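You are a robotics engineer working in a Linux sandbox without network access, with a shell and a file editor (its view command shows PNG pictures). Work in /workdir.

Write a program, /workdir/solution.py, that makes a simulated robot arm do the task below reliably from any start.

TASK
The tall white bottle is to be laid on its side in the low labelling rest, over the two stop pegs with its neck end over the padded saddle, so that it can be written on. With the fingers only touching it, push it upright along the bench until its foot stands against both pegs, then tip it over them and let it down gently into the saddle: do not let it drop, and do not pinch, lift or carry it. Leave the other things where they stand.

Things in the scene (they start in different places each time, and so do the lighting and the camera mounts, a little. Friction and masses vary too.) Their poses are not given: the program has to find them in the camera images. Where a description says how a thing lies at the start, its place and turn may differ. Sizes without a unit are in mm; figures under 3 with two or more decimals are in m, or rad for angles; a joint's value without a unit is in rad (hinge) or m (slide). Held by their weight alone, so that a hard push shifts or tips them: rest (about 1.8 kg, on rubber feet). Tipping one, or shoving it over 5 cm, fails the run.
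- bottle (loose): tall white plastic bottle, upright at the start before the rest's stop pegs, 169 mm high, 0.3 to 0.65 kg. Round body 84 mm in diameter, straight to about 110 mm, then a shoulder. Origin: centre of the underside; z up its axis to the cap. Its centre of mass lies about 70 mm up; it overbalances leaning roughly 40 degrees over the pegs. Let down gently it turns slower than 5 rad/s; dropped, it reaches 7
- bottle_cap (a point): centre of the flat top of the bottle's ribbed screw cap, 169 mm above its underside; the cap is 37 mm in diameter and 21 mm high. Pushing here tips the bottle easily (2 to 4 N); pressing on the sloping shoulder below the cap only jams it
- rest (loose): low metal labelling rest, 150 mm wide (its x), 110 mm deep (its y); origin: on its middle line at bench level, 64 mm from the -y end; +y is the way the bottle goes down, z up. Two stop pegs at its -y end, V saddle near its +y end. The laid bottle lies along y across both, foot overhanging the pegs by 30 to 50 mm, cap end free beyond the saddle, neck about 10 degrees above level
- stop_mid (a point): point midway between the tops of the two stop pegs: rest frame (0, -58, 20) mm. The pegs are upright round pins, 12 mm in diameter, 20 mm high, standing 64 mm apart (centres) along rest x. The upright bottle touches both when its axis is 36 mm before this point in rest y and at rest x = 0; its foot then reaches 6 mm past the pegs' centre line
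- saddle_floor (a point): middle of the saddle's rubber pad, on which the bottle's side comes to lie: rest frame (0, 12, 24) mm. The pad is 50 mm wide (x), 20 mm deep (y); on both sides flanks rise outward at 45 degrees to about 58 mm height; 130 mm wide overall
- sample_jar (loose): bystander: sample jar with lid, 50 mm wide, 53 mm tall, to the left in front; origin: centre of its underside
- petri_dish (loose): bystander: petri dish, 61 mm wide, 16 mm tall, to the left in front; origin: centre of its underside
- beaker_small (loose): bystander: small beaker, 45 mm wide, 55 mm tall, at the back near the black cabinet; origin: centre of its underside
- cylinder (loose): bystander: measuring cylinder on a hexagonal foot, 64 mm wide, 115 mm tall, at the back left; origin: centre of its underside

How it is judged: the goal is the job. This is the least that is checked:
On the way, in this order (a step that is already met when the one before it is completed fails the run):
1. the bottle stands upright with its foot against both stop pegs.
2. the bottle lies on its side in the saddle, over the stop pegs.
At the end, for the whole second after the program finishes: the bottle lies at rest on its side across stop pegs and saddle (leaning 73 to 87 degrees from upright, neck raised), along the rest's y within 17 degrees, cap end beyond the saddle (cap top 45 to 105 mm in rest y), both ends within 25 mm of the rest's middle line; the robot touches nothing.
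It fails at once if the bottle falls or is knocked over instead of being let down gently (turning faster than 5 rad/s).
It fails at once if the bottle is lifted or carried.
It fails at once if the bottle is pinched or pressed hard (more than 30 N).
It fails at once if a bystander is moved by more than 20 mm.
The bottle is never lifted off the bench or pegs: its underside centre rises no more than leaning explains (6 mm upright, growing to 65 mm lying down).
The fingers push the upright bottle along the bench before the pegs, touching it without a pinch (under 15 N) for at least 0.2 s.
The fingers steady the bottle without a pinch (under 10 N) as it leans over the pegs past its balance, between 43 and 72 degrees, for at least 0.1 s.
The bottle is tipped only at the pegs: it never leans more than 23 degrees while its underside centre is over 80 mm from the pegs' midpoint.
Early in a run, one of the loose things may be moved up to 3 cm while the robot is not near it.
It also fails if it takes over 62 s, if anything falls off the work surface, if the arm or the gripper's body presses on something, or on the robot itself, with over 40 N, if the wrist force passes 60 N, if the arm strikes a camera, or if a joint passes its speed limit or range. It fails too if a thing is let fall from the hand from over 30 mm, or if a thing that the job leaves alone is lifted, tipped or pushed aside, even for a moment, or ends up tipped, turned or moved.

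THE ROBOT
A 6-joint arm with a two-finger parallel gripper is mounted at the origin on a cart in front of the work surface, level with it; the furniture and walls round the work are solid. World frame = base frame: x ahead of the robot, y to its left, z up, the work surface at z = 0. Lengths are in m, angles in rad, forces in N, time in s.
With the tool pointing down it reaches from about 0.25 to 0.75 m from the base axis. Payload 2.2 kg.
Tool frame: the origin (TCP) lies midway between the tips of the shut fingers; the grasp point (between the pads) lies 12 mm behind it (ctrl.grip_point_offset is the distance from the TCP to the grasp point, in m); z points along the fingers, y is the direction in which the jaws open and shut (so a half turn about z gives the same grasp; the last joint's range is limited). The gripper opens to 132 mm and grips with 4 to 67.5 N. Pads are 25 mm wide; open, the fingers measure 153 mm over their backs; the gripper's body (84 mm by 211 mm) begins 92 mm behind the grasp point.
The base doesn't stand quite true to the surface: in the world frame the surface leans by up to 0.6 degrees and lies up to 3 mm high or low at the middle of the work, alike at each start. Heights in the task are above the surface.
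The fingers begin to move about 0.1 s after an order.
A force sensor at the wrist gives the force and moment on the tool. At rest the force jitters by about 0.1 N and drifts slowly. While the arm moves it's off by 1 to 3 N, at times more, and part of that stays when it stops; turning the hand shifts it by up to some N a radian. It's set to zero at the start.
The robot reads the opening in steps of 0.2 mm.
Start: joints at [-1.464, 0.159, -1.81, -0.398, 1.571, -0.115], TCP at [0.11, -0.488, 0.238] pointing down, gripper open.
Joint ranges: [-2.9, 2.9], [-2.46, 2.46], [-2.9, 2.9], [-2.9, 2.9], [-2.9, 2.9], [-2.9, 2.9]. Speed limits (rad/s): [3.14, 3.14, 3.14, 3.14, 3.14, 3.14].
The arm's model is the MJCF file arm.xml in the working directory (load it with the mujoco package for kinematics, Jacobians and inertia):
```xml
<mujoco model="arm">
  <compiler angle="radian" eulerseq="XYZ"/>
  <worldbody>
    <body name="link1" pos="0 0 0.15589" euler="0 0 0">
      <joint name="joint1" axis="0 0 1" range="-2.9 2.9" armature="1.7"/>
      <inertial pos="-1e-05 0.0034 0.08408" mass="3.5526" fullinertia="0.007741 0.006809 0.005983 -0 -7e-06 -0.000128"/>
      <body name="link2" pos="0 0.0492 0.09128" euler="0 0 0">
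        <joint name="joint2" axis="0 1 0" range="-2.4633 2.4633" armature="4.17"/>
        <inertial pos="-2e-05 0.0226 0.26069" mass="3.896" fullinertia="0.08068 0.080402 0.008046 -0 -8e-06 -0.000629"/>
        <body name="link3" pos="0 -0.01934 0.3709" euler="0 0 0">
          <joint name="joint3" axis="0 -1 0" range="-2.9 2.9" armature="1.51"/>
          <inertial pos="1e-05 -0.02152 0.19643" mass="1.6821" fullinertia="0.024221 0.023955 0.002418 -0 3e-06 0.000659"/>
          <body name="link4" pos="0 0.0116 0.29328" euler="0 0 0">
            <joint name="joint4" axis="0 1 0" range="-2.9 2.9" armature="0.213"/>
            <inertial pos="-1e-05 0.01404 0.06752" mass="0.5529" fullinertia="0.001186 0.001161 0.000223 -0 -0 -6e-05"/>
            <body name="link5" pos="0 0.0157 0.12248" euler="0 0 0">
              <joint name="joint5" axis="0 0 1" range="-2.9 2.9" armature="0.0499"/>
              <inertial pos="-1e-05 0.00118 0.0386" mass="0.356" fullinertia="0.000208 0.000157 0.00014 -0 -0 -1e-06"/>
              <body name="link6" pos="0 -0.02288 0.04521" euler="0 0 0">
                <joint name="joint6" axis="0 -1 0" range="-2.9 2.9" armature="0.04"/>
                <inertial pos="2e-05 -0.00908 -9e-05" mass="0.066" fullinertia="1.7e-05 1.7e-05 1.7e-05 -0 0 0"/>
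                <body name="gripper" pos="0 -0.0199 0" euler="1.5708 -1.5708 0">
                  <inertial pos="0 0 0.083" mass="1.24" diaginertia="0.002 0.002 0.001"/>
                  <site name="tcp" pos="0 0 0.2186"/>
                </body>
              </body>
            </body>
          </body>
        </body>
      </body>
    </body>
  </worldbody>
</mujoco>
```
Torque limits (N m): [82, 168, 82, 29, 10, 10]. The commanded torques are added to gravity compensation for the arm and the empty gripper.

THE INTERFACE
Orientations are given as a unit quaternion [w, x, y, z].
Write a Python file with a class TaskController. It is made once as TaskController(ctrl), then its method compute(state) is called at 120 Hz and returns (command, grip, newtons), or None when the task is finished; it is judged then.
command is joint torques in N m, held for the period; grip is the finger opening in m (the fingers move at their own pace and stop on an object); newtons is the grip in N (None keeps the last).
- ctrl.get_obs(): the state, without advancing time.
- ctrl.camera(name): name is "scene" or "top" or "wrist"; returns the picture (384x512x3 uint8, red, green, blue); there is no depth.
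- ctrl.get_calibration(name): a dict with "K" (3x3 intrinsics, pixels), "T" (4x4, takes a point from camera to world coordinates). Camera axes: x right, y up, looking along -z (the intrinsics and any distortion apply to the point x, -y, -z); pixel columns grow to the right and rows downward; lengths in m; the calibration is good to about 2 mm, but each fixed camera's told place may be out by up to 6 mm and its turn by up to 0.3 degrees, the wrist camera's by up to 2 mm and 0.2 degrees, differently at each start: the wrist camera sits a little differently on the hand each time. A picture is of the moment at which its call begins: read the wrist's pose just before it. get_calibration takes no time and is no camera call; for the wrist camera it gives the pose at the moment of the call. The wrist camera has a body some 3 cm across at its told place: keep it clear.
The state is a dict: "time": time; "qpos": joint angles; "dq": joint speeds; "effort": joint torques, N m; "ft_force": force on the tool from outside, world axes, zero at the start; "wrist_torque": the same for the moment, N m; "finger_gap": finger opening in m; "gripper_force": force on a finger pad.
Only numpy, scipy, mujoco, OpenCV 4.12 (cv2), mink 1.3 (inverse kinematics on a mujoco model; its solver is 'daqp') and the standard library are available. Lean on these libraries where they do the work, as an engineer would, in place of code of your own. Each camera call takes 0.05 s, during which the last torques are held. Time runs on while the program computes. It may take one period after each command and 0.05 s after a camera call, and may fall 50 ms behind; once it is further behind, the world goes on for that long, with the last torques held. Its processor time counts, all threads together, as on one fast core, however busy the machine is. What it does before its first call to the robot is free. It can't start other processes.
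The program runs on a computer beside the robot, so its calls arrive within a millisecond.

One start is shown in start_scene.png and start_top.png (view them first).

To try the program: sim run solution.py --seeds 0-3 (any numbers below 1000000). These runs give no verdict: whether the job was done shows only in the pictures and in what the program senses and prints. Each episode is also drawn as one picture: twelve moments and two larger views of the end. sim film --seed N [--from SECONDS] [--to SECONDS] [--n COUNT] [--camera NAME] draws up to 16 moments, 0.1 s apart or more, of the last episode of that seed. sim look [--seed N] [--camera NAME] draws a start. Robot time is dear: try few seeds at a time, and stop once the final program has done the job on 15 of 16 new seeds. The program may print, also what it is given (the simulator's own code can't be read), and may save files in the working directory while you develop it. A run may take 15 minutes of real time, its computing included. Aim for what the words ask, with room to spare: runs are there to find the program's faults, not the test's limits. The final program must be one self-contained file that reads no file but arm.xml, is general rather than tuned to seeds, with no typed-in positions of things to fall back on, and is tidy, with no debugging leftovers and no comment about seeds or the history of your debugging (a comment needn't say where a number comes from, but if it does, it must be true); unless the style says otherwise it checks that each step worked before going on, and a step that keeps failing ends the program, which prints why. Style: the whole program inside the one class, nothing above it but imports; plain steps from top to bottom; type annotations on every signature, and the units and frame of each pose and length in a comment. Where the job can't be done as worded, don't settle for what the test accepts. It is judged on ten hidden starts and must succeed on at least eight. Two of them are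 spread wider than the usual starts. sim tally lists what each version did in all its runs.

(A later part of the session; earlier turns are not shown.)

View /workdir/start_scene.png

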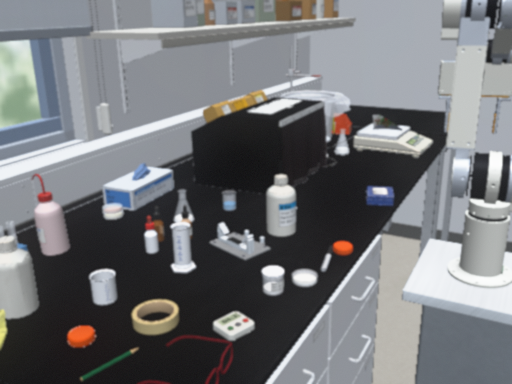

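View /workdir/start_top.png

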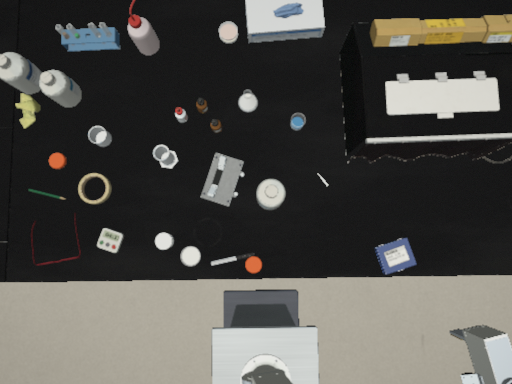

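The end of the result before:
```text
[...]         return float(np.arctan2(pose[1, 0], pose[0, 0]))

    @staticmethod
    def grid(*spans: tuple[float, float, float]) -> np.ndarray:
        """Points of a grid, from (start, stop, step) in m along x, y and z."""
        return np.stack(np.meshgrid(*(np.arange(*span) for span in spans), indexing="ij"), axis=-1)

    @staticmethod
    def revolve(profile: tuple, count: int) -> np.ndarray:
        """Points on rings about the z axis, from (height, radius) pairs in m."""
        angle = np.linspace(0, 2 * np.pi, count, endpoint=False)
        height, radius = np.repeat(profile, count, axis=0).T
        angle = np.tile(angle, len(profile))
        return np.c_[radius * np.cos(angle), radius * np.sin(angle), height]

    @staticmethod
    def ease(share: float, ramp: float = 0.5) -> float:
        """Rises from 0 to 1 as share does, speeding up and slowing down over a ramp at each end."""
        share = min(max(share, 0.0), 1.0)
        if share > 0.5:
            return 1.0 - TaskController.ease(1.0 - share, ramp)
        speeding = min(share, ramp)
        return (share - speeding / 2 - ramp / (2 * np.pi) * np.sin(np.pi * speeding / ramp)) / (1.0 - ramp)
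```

```bash
cd /workdir && sed -n 276,458p solution.py
```

```text
        duration = 11.0  # s
        last_lean = self.LAID_LEAN + np.radians(5.0)  # the path runs on in case it lands late
        felt = []  # whether a pad bears the cap, for each period since well past the balance
        lean = 0.0  # rad, planned for the bottle at this moment

        def pose_at(share: float) -> np.ndarray:
            nonlocal lean
            lean = last_lean * self.ease(share, ramp=0.2)
            lean_soon = last_lean * self.ease(share + self.FINGER_LAG / duration, ramp=0.2)
            self.gap = self.tipping_pose(lean_soon, swing)[1]
            if lean > np.radians(48.0):
                felt.append(self.state["gripper_force"] > self.TOUCH)
            return self.tipping_pose(lean, swing)[0]

        def landed() -> bool:
            return lean > self.LAID_LEAN - np.radians(3.0) and not any(felt[-15:])

        if not (yield from self.follow(pose_at, duration, max_force=15.0, until=landed)):
            raise RuntimeError("the bottle jammed while being tipped; the hand stays to steady it")
        print(f"Tipped: the front finger bore the cap for {np.mean(felt[:-15]):.0%} of the let-down.")

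        # Ease the finger away from the cap; if the cap follows, the bottle is not yet down.
        for _ in range(4):
            tool = self.tcp_goal()  # world
            yield from self.move(self.shifted(tool, -0.002 * tool[:3, 1]), speed=0.01)
            if self.state["gripper_force"] < self.TOUCH:
                return
        raise RuntimeError("the saddle has not taken the bottle's weight; the hand stays to steady it")

    def withdraw(self) -> Step:
        """Draws the front finger out from under the cap and lifts the hand."""
        out, up = self.way_out(self.tcp_goal())  # world
        yield from self.move(out, speed=0.05)
        yield from self.move(up, speed=0.15)

    def check_laid(self) -> None:
        """Measures the laid bottle in the latest pictures and reports how it lies."""
        def in_rest(p: np.ndarray) -> np.ndarray:
            """Pose of the bottle in the rest frame, from its origin (m), turn and lean (rad)."""
            return self.pose(p[:3], Rotation.from_euler("ZX", [p[3], -p[4]]))

        def scene(p: np.ndarray) -> tuple[list, np.ndarray]:
            return [self.bottle_parts(self.rest @ in_rest(p))], self.mount_error

        guess = np.r_[self.leaning_bottle(self.LAID_LEAN)[:3, 3], 0.0, self.LAID_LEAN]
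        p, seen = self.fit_outlines(self.views, scene, guess, np.array([0.01, 0.02, 0.005, 0.1, 0.05]))
        if seen.min() < 0.3:
            raise RuntimeError("the bottle is not seen lying in the rest")
        cap = self.apply(in_rest(p), np.array([0.0, 0.0, self.HEIGHT]))  # rest frame (m)
        report = (f"lean {np.degrees(p[4]):.1f} deg, cap at rest y {cap[1] * 1e3:.0f} mm, "
                  f"foot {p[0] * 1e3:.0f} and cap {cap[0] * 1e3:.0f} mm off the middle line")
        if not (73 < np.degrees(p[4]) < 87 and 0.045 < cap[1] < 0.105 and max(abs(p[0]), abs(cap[0])) < 0.025):
            raise RuntimeError(f"the bottle does not lie right: {report}")
        print(f"Done: the bottle lies in the saddle, {report}.")

    # ------------------------------------------------------------------ geometry of the moves

    def cradling(self, turn: float, lean: float) -> tuple[np.ndarray, float]:
        """Tool pose (bottle frame, pushed along y) and opening (m) for two fingertips to push it.

        The hand is turned round the bottle and leant sideways (rad), both towards -x.
        """
        spread = 0.048  # m, level, between the two tips
        behind = np.sqrt(self.RADIUS**2 - spread**2 / 4)  # m from the axis to the tips' front corners
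        height = 0.022 + 0.036 * np.sin(abs(lean))  # m; leaves the lower tip about 1 cm above the bench
        tilt = np.radians(25.0) - 0.09 * abs(lean)  # backwards, so that the hand's body clears the shoulder
        hand = Rotation.from_euler("YXZ", [-lean, tilt + np.pi, -np.pi / 2])
        corners = self.pose((0, 0, 0), Rotation.from_euler("z", -turn)) @ self.pose((0, -behind, height), hand)
        return self.shifted(corners, -self.FINGER_HALF_WIDTH * corners[:3, 0]), spread / np.cos(lean)

    def astride(self) -> tuple[np.ndarray, float]:
        """Tool pose (bottle frame, pushed along y) and opening (m) for the rear pad alone to push it.

        The open jaws reach in from the -x side, so the hand needs little room behind the bottle.
        """
        gap = 0.11  # m
        hand = Rotation.from_euler("YX", [np.radians(-38.0), np.pi])
        return self.pose((0.003, gap / 2 - self.RADIUS, 0.043), hand), gap

    def leaning_bottle(self, lean: float) -> np.ndarray:
        """Pose, in the rest frame, of the bottle leaning (rad) on both pegs' top edges."""
        axis = np.array([0.0, np.sin(lean), np.cos(lean)])
        under = np.array([0.0, np.cos(lean), -np.sin(lean)])
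        edge = np.linspace(0.0, np.pi / 2, 30)  # round a peg's top edge
        across = self.PEG_X - self.PEG_RADIUS * np.cos(edge)  # rest x (m)
        # standoff (m) is from the line through the pegs' tops to the bottle's axis.
        standoff = np.max(np.sqrt(self.RADIUS**2 - across**2) + self.PEG_RADIUS * np.sin(edge) * axis[2])
        # The foot slides back on the bench until it overhangs the pegs by 38 mm, then lifts.
        overhang = min((self.PEG_TOP - (self.RADIUS - standoff) * axis[1]) / axis[2], 0.038)
        origin = np.array([0.0, self.PEG_Y, self.PEG_TOP]) - standoff * under - overhang * axis
        return self.pose(origin, Rotation.from_euler("x", -lean))

    def tipping_pose(self, lean: float, swing: float) -> tuple[np.ndarray, float]:
        """World pose of the tool and finger opening (m) for the bottle at this lean (rad).

        The hand tilts with the bottle, the cap loose between its jaws, until well past the
        balance. Then the jaws open wide and the hand rises again about the cap's lower rim,
        which stays on the front pad. swing (rad) turns the hand about the jaws' direction.
        """
        degrees = np.degrees(lean)
        tilt = np.radians(degrees - 3.0 * self.ease(degrees / 50.0)
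                          - 49.0 * self.ease((degrees - 47.0) / 35.0, ramp=0.12))
        gap = 0.042 + (self.FULL_GAP - 0.042) * self.ease((degrees - 49.0) / 17.0, ramp=0.2)
        rim = self.apply(self.leaning_bottle(lean), np.array([0.0, self.CAP_RADIUS, self.HEIGHT]))  # rest frame (m)
        hand = self.pose(rim, Rotation.from_euler("XYX", [-tilt, -swing, np.pi]))  # rest frame
        play = 0.0025  # from the rim to the front pad (m)
        depth = 0.0135 if swing else 0.016  # from the rim to the fingertip (m); swung, a corner dips
        return self.rest @ hand @ self.pose((0, gap / 2 - play, depth), Rotation.identity()), gap

    def way_out(self, tool: np.ndarray) -> tuple[np.ndarray, np.ndarray]:
        """World poses that leave the laid bottle: back along the fingers, then straight up."""
        out = self.shifted(tool, -0.04 * tool[:3, 2])
        return out, self.shifted(out, (0, 0, 0.07))

    def clearance(self, points: np.ndarray, tool: np.ndarray, gap: float) -> np.ndarray:
        """Signed distance (m) of world points from the hand at this world pose and opening (m)."""
        side = gap / 2 + self.FINGER_THICKNESS  # tool y (m) of the fingers' backs
        fingers = ((-self.FINGER_HALF_WIDTH, -side, -self.FINGER_LENGTH), (self.FINGER_HALF_WIDTH, side, 0))
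        local = self.apply(np.linalg.inv(tool), points)  # tool frame (m)
        outside = np.array([np.maximum(low - local, local - high) for low, high in (*self.HAND, fingers)])
        distance = np.linalg.norm(np.maximum(outside, 0.0), axis=2) + np.minimum(outside.max(axis=2), 0.0)
        return distance.min(axis=0)

    # ------------------------------------------------------------------ seeing

    def picture(self, name: str) -> dict:
        """Takes a picture and returns its calibration, a mask of things and their edges."""
        view = dict(self.ctrl.get_calibration(name))
        grey = cv2.GaussianBlur(self.ctrl.camera(name).max(axis=2).astype(np.float32), (0, 0), 0.7)
        bench = self.grid((0.35, 0.8, 0.02), (-0.3, 0.4, 0.02), (0, 1, 1))  # world points (m) within reach
        above_bench = grey - float(np.nanpercentile(self.sample(view, grey, bench, np.nan), 35))
        view["mask"] = np.clip((above_bench - 25.0) / 90.0, 0.0, 1.0)  # bench 0, glare between, things 1

        # Edges of light things on a dark ground, refined to the peak of the gradient (pixels).
        gradient = np.dstack([cv2.Sobel(grey, cv2.CV_32F, 1, 0), cv2.Sobel(grey, cv2.CV_32F, 0, 1)])
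        slope = np.linalg.norm(gradient, axis=2)
        rows, columns = np.nonzero(cv2.Canny(grey.astype(np.uint8), 50, 100, L2gradient=True))
        edge = np.c_[columns, rows].astype(float)
        inward = gradient[rows, columns] / slope[rows, columns, None]

        def across(image: np.ndarray, step: float) -> np.ndarray:
            return map_coordinates(image, (edge + step * inward).T[::-1], order=1, mode="nearest")

        before, at, after = across(slope, -1), across(slope, 0), across(slope, 1)
        peak = np.clip(0.5 * (after - before) / np.maximum(2 * at - before - after, 1e-6), -1, 1)
        peak += 0.35  # blur makes light things look this much bigger
        keep = across(grey, -3) < np.minimum(0.62 * across(grey, 3), across(grey, 3) - 35.0)
        view["edge"], view["inward"] = (edge + peak[:, None] * inward)[keep], inward[keep]
        return view

    def spot_rest(self, view: dict) -> bool:
        """Places the rest roughly, at the best match of its shape within reach; False if none."""
        cell = 0.003  # m
        plan = self.grid((0.25, 0.9, cell), (-0.35, 0.5, cell), (0.01, 1, 1))[:, :, 0]  # world
        mask = self.sample(view, view["mask"], plan, 0.0)
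        patch = self.grid((-0.102, 0.103, cell), (-0.102, 0.103, cell), (0, 1, 1))[:, :, 0]  # world axes
        best_score, best = 0.0, self.rest  # best is a world pose
        for yaw in np.radians(np.arange(-90, 91, 4)):
            turn = Rotation.from_euler("z", yaw)
            xy = (patch @ turn.as_matrix())[..., :2]  # rest frame
            plate, pad = (np.all((xy > low[:2]) & (xy < high[:2]), axis=2)
                          for low, high in (self.PLATE, self.SADDLE_PAD))
            pegs = np.hypot(abs(xy[..., 0]) - self.PEG_X, xy[..., 1] - self.PEG_Y) < self.PEG_RADIUS
            surround = (abs(xy[..., 0]) < 0.09) & (abs(xy[..., 1]) < 0.062) & ~plate & ~pegs
            light = (plate & ~pad) | pegs
            weights = light / light.sum() - 0.7 * surround / surround.sum() - 0.3 * pad / pad.sum()
            score, place = self.best_match(mask, weights, plan)
            if score > best_score:
                best_score, best = score, self.pose((*place[:2], self.rest[2, 3]), turn)
        if best_score < 0.4:
            return False
        self.rest = best
        return True

    def spot_bottle(self, view: dict) -> bool:
        """Places the bottle roughly, as a disc at shoulder height before the pegs; False if none."""
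        cell = 0.002  # m
        area = self.grid((-0.2, 0.2, cell), (-0.38, -0.01, cell), (0.112, 1, 1))[:, :, 0]  # rest frame
        plan = self.apply(self.rest, area)  # world
        patch = self.grid((-0.054, 0.055, cell), (-0.054, 0.055, cell), (0, 1, 1))[:, :, 0]  # bottle frame
        reach = np.linalg.norm(patch, axis=2)  # m from the axis
        disc, ring = reach < self.RADIUS, (reach > self.RADIUS) & (reach < 0.054)
        weights = disc / disc.sum() - 0.5 * ring / ring.sum()
```

```bash
cd /workdir && sed -i 's|inward = gradient\[rows, columns\] / slope\[rows, columns, None\]|inward = gradient[rows, columns] / np.maximum(slope[rows, columns, None], 1e-6)|' solution.py && grep -n "inward = " solution.py && md5sum solution.py && sim run solution.py --seeds 208-211 | grep -v "printed\|drawn"; ls -t pics | head
```

```text
414:        inward = gradient[rows, columns] / np.maximum(slope[rows, columns, None], 1e-6)
81d90c939113e1717ed7d6582502e452  solution.py
seed 208: ran (40.94 s, 0.57 s of it while the program computed)
  peaks (forces smoothed over 0.04 s; joint_speed as a share of its limit): {'wrist_N': 6.34, 'joint_speed': 0.43}
    Pushed: gaps to the pegs 0.4 and 1.3 mm.
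    Tipped: the front finger bore the cap for 100% of the let-down.
    Done: the bottle lies in the saddle, lean 75.8 deg, cap at rest y 60 mm, foot -1 and cap 3 mm off the middle line.
seed 209: ran (40.31 s, 0.57 s of it while the program computed)
  peaks (forces smoothed over 0.04 s; joint_speed as a share of its limit): {'wrist_N': 5.6, 'joint_speed': 0.44}
    Pushed: gaps to the pegs 0.1 and -0.2 mm.
    Tipped: the front finger bore the cap for 100% of the let-down.
    Done: the bottle lies in the saddle, lean 77.0 deg, cap at rest y 62 mm, foot 1 and cap -3 mm off the middle line.
seed 210: ran (40.76 s, 0.58 s of it while the program computed)
  peaks (forces smoothed over 0.04 s; joint_speed as a share of its limit): {'wrist_N': 6.22, 'joint_speed': 0.44}
    Pushed: gaps to the pegs -0.7 and -0.4 mm.
    Tipped: the front finger bore the cap for 100% of the let-down.
    Done: the bottle lies in the saddle, lean 77.3 deg, cap at rest y 63 mm, foot -0 and cap -2 mm off the middle line.
seed 211: ran (40.15 s, 0.68 s of it while the program computed)
  peaks (forces smoothed over 0.04 s; joint_speed as a share of its limit): {'wrist_N': 5.95, 'joint_speed': 0.43}
    Pushed: gaps to the pegs -0.8 and 0.0 mm.
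    Tipped: the front finger bore the cap for 100% of the let-down.
    Done: the bottle lies in the saddle, lean 76.1 deg, cap at rest y 61 mm, foot -1 and cap 3 mm off the middle line.
4 run
film_33_211.png
film_33_210.png
film_33_209.png
film_33_208.png
film_29_207.png
film_29_206.png
film_29_205.png
film_29_204.png
film_25_203.png
film_25_202.png
```

```bash
cd /workdir && sim run solution.py --seeds 212-215 | grep -v "printed\|drawn"
```

View /workdir/pics/film_33_208.png

View /workdir/pics/film_33_210.png

```text
seed 212: ran (41.38 s, 0.71 s of it while the program computed)
  peaks (forces smoothed over 0.04 s; joint_speed as a share of its limit): {'wrist_N': 6.21, 'joint_speed': 0.44}
    Pushed: gaps to the pegs -0.8 and -0.6 mm.
    Tipped: the front finger bore the cap for 100% of the let-down.
    Done: the bottle lies in the saddle, lean 76.8 deg, cap at rest y 63 mm, foot -0 and cap 2 mm off the middle line.
seed 213: ran (39.79 s, 0.56 s of it while the program computed)
  peaks (forces smoothed over 0.04 s; joint_speed as a share of its limit): {'wrist_N': 6.73, 'joint_speed': 0.44}
    Pushed: gaps to the pegs 0.5 and 2.0 mm.
    Tipped: the front finger bore the cap for 100% of the let-down.
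    Done: the bottle lies in the saddle, lean 75.7 deg, cap at rest y 62 mm, foot -1 and cap 2 mm off the middle line.
seed 214: ran (39.24 s, 0.73 s of it while the program computed)
  peaks (forces smoothed over 0.04 s; joint_speed as a share of its limit): {'wrist_N': 6.59, 'joint_speed': 0.42}
    Pushed: gaps to the pegs 0.3 and 1.0 mm.
    Tipped: the front finger bore the cap for 100% of the let-down.
    Done: the bottle lies in the saddle, lean 77.7 deg, cap at rest y 64 mm, foot 0 and cap -1 mm off the middle line.
seed 215: ran (40.19 s, 0.72 s of it while the program computed)
  peaks (forces smoothed over 0.04 s; joint_speed as a share of its limit): {'wrist_N': 5.97, 'joint_speed': 0.42}
    Pushed: gaps to the pegs -0.2 and 1.4 mm.
    Tipped: the front finger bore the cap for 100% of the let-down.
    Done: the bottle lies in the saddle, lean 76.3 deg, cap at rest y 61 mm, foot 1 and cap -4 mm off the middle line.
4 run
```

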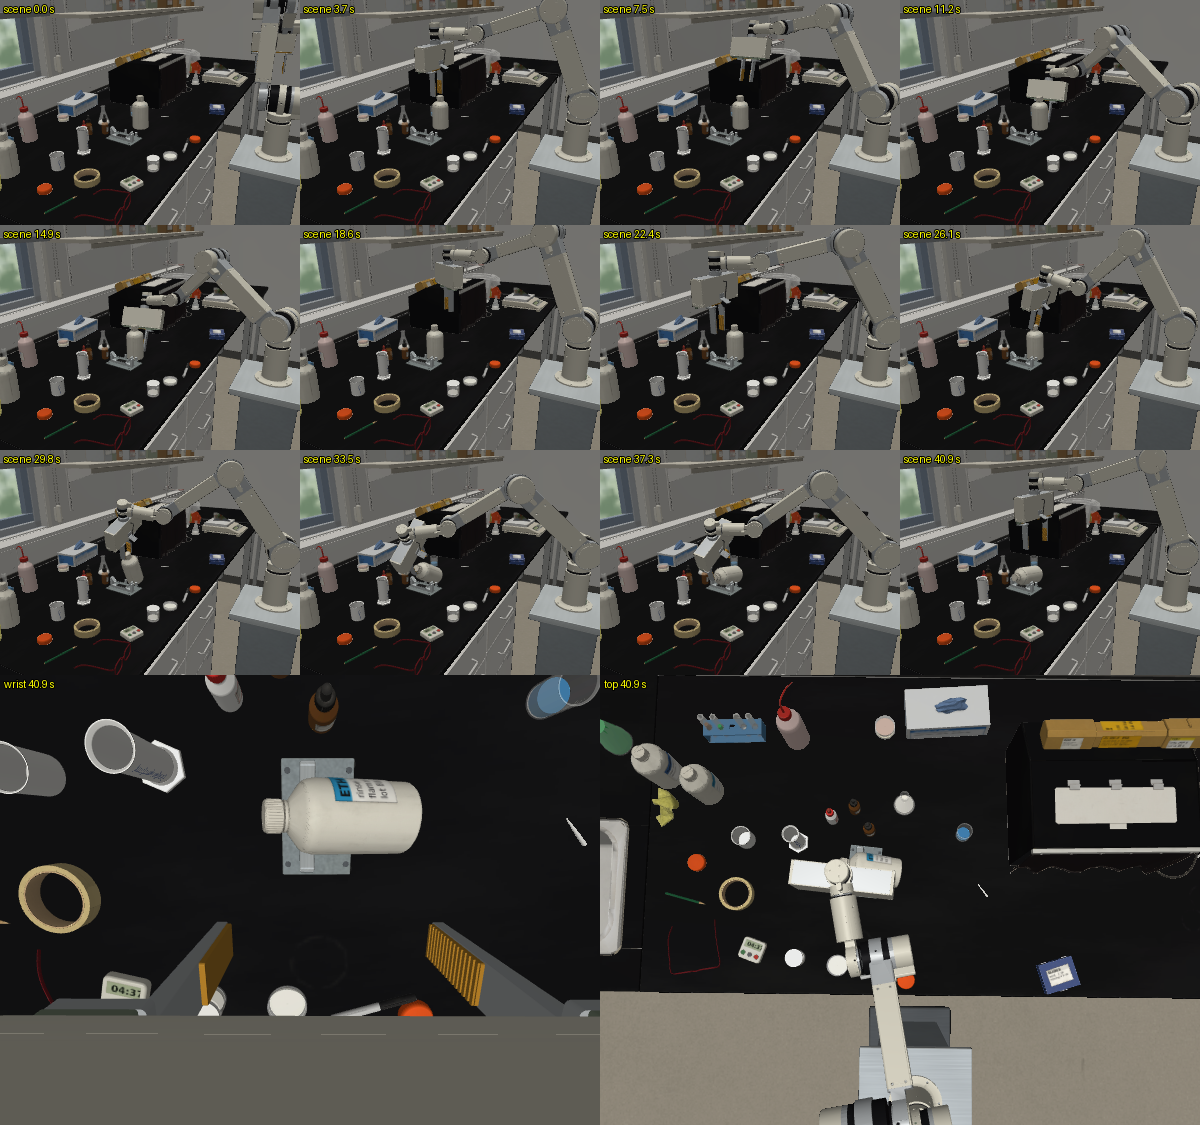

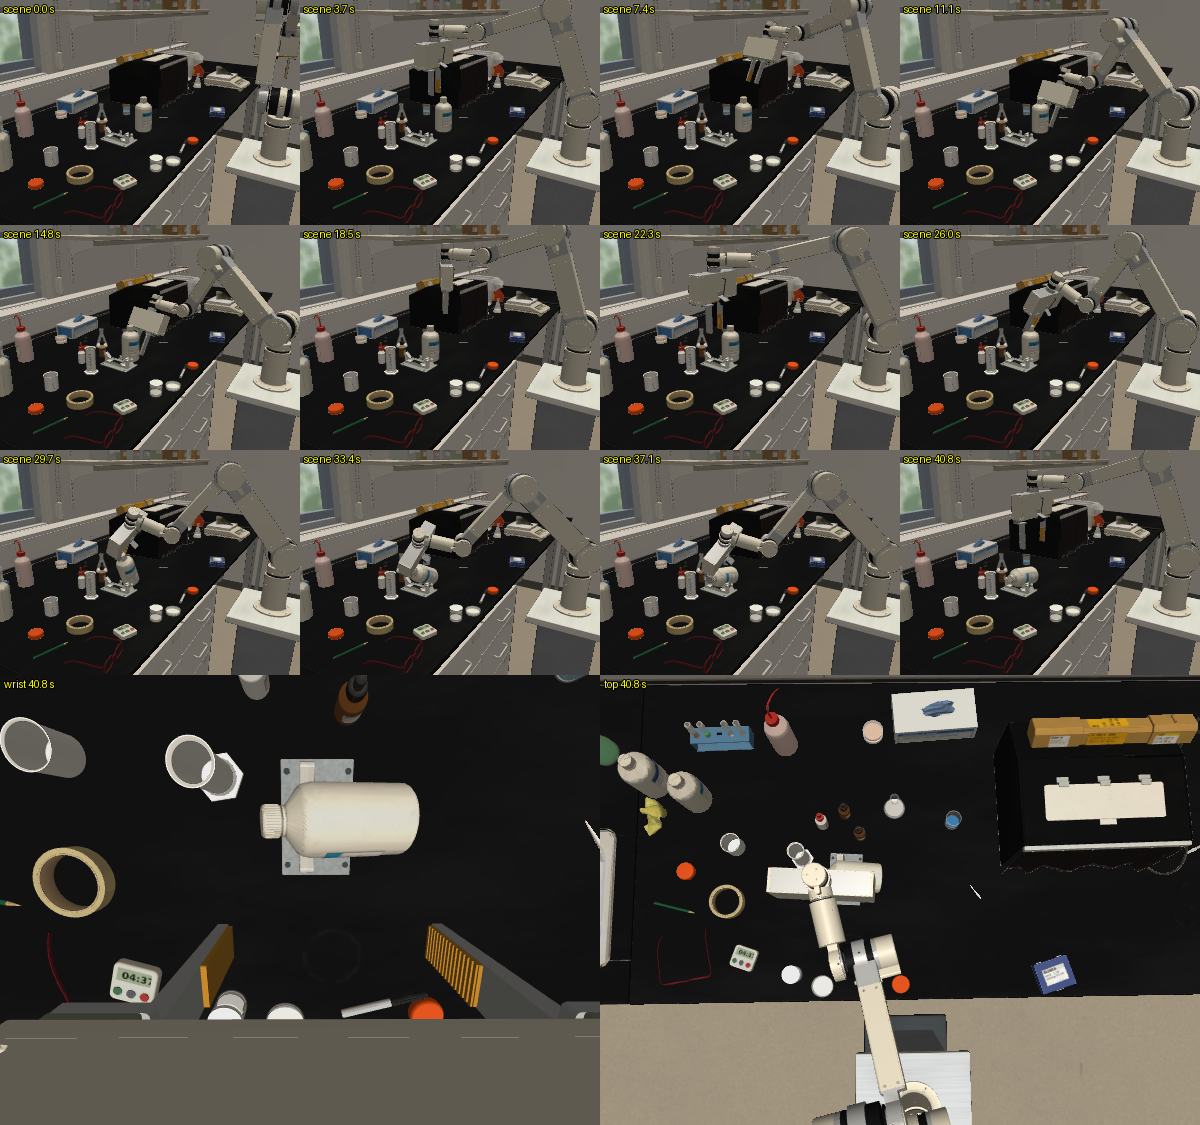

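```bash
cd /workdir && sim run solution.py --seeds 216-219 | grep -v "printed\|drawn"
```

```text
seed 216: ran (39.73 s, 0.53 s of it while the program computed)
  peaks (forces smoothed over 0.04 s; joint_speed as a share of its limit): {'wrist_N': 6.68, 'joint_speed': 0.43}
    Pushed: gaps to the pegs -1.1 and 1.0 mm.
    Tipped: the front finger bore the cap for 100% of the let-down.
    Done: the bottle lies in the saddle, lean 77.1 deg, cap at rest y 62 mm, foot 0 and cap -5 mm off the middle line.
seed 217: ran (40.08 s, 0.69 s of it while the program computed)
  peaks (forces smoothed over 0.04 s; joint_speed as a share of its limit): {'wrist_N': 6.74, 'joint_speed': 0.44}
    Pushed: gaps to the pegs 0.5 and 0.2 mm.
    Tipped: the front finger bore the cap for 100% of the let-down.
    Done: the bottle lies in the saddle, lean 76.9 deg, cap at rest y 61 mm, foot 2 and cap -4 mm off the middle line.
seed 218: ran (40.65 s, 0.57 s of it while the program computed)
  peaks (forces smoothed over 0.04 s; joint_speed as a share of its limit): {'wrist_N': 6.99, 'joint_speed': 0.43}
    Pushed: gaps to the pegs -0.3 and 0.3 mm.
    Tipped: the front finger bore the cap for 100% of the let-down.
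    Done: the bottle lies in the saddle, lean 75.8 deg, cap at rest y 61 mm, foot -1 and cap 0 mm off the middle line.
seed 219: ran (39.26 s, 0.79 s of it while the program computed)
  peaks (forces smoothed over 0.04 s; joint_speed as a share of its limit): {'wrist_N': 6.85, 'joint_speed': 0.42}
    Pushed: gaps to the pegs -0.2 and 1.3 mm.
    Tipped: the front finger bore the cap for 100% of the let-down.
    Done: the bottle lies in the saddle, lean 77.1 deg, cap at rest y 63 mm, foot 1 and cap -6 mm off the middle line.
4 run
```

```bash
cd /workdir && md5sum solution.py && sim tally | tail -40; ls -t pics | head -8
```

```text
81d90c939113e1717ed7d6582502e452  solution.py
versions 1-4: 5 runs
version 5, dev/logged.py: 1 runs, on seeds 35; peak wrist force 6 N, highest fall 0 mm, largest shift of a thing to be left alone 0 mm
version 6, dev/logged.py: 3 runs, on seeds 41,43,72; peak wrist force 12 N, highest fall 0 mm, largest shift of a thing to be left alone 0 mm
version 7, dev/logged.py: 2 runs, on seeds 13,41; peak wrist force 16 N, highest fall 0 mm, largest shift of a thing to be left alone 0 mm
version 8, dev/logged.py: 1 runs, on seeds 41; peak wrist force 11 N, highest fall 0 mm, largest shift of a thing to be left alone 0 mm
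version 9, dev/logged.py: 1 runs, on seeds 41; peak wrist force 8 N, highest fall 0 mm, largest shift of a thing to be left alone 0 mm
version 10, dev/logged.py: 1 runs, on seeds 11; peak wrist force 9 N, highest fall 0 mm, largest shift of a thing to be left alone 0 mm
version 11, dev/logged.py: 1 runs, on seeds 69; peak wrist force 2 N, highest fall 0 mm, largest shift of a thing to be left alone 0 mm
version 12, solution.py: 4 runs, on seeds 100-103; peak wrist force 11 N, highest fall 0 mm, largest shift of a thing to be left alone 0 mm
version 13, dev/logged.py: 1 runs, on seeds 100; peak wrist force 11 N, highest fall 0 mm, largest shift of a thing to be left alone 0 mm
version 14, dev/logged.py: 1 runs, on seeds 100; peak wrist force 8 N, highest fall 0 mm, largest shift of a thing to be left alone 0 mm
version 15, solution.py: 8 runs, on seeds 200-207; peak wrist force 7 N, highest fall 0 mm, largest shift of a thing to be left alone 0 mm
version 16, solution.py as it stands: 12 runs, on seeds 208-219; peak wrist force 7 N, highest fall 0 mm, largest shift of a thing to be left alone 0 mm
film_41_219.png
film_41_218.png
film_41_217.png
film_41_216.png
film_37_215.png
film_37_214.png
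film_37_213.png
film_37_212.png
```

```bash
cd /workdir && sim run solution.py --seeds 220-223 | grep -v "printed\|drawn"; sim tally | tail -2; ls -t pics | head -4
```

View /workdir/pics/film_41_219.png

View /workdir/pics/film_37_213.png

```text
seed 220: ran (40.08 s, 0.68 s of it while the program computed)
  peaks (forces smoothed over 0.04 s; joint_speed as a share of its limit): {'wrist_N': 6.06, 'joint_speed': 0.44}
    Pushed: gaps to the pegs 0.1 and 0.0 mm.
    Tipped: the front finger bore the cap for 100% of the let-down.
    Done: the bottle lies in the saddle, lean 77.7 deg, cap at rest y 63 mm, foot 0 and cap -3 mm off the middle line.
seed 221: ran (39.66 s, 0.63 s of it while the program computed)
  peaks (forces smoothed over 0.04 s; joint_speed as a share of its limit): {'wrist_N': 8.64, 'joint_speed': 0.44}
    Pushed: gaps to the pegs 0.7 and 1.3 mm.
    Tipped: the front finger bore the cap for 100% of the let-down.
    Done: the bottle lies in the saddle, lean 76.2 deg, cap at rest y 63 mm, foot -0 and cap -0 mm off the middle line.
seed 222: ran (42.25 s, 0.7 s of it while the program computed)
  peaks (forces smoothed over 0.04 s; joint_speed as a share of its limit): {'wrist_N': 6.96, 'joint_speed': 0.47}
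    Pushed: gaps to the pegs -1.4 and 0.4 mm.
    Tipped: the front finger bore the cap for 100% of the let-down.
    Done: the bottle lies in the saddle, lean 76.0 deg, cap at rest y 63 mm, foot 0 and cap -1 mm off the middle line.
seed 223: ran (41.08 s, 0.58 s of it while the program computed)
  peaks (forces smoothed over 0.04 s; joint_speed as a share of its limit): {'wrist_N': 5.91, 'joint_speed': 0.44}
    Pushed: gaps to the pegs -0.4 and 1.0 mm.
    Tipped: the front finger bore the cap for 100% of the let-down.
    Done: the bottle lies in the saddle, lean 76.3 deg, cap at rest y 62 mm, foot -0 and cap 1 mm off the middle line.
4 run
version 15, solution.py: 8 runs, on seeds 200-207; peak wrist force 7 N, highest fall 0 mm, largest shift of a thing to be left alone 0 mm
version 16, solution.py as it stands: 16 runs, on seeds 208-223; peak wrist force 9 N, highest fall 0 mm, largest shift of a thing to be left alone 0 mm
film_45_223.png
film_45_222.png
film_45_221.png
film_45_220.png
```

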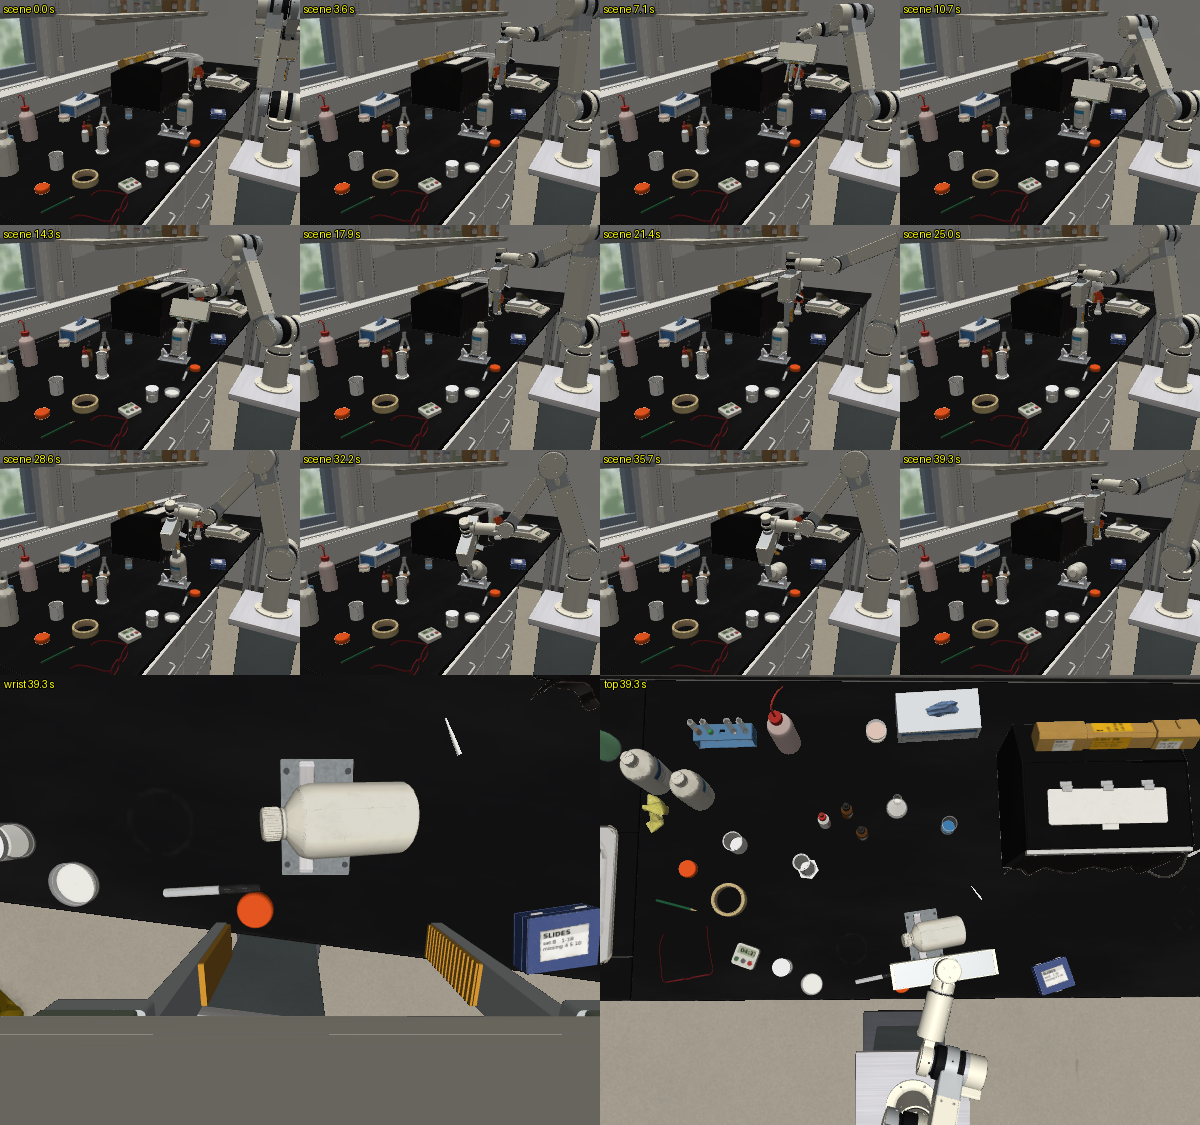

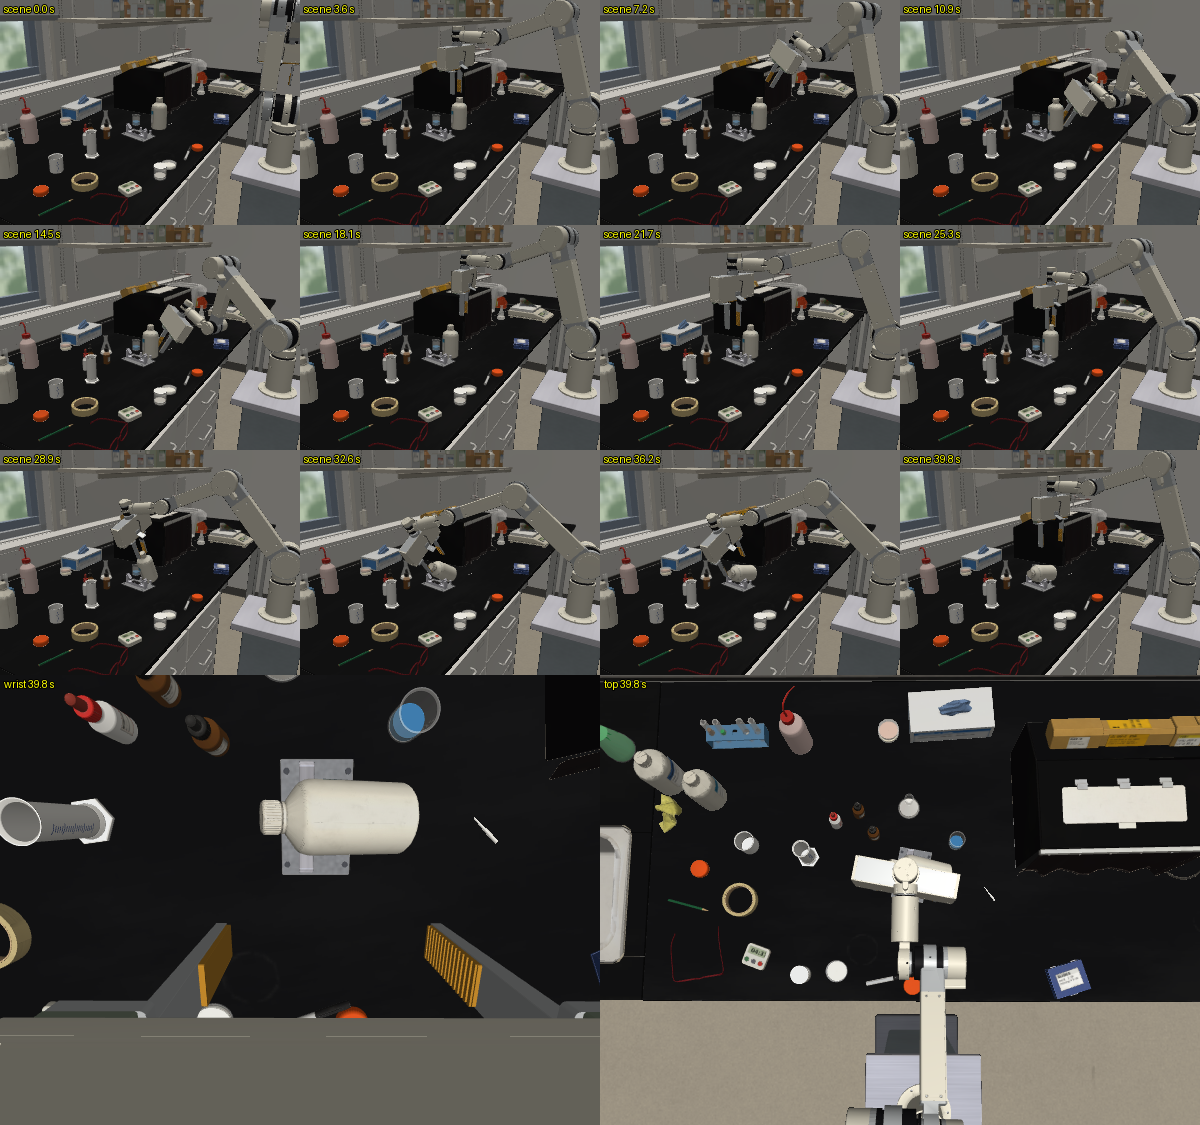

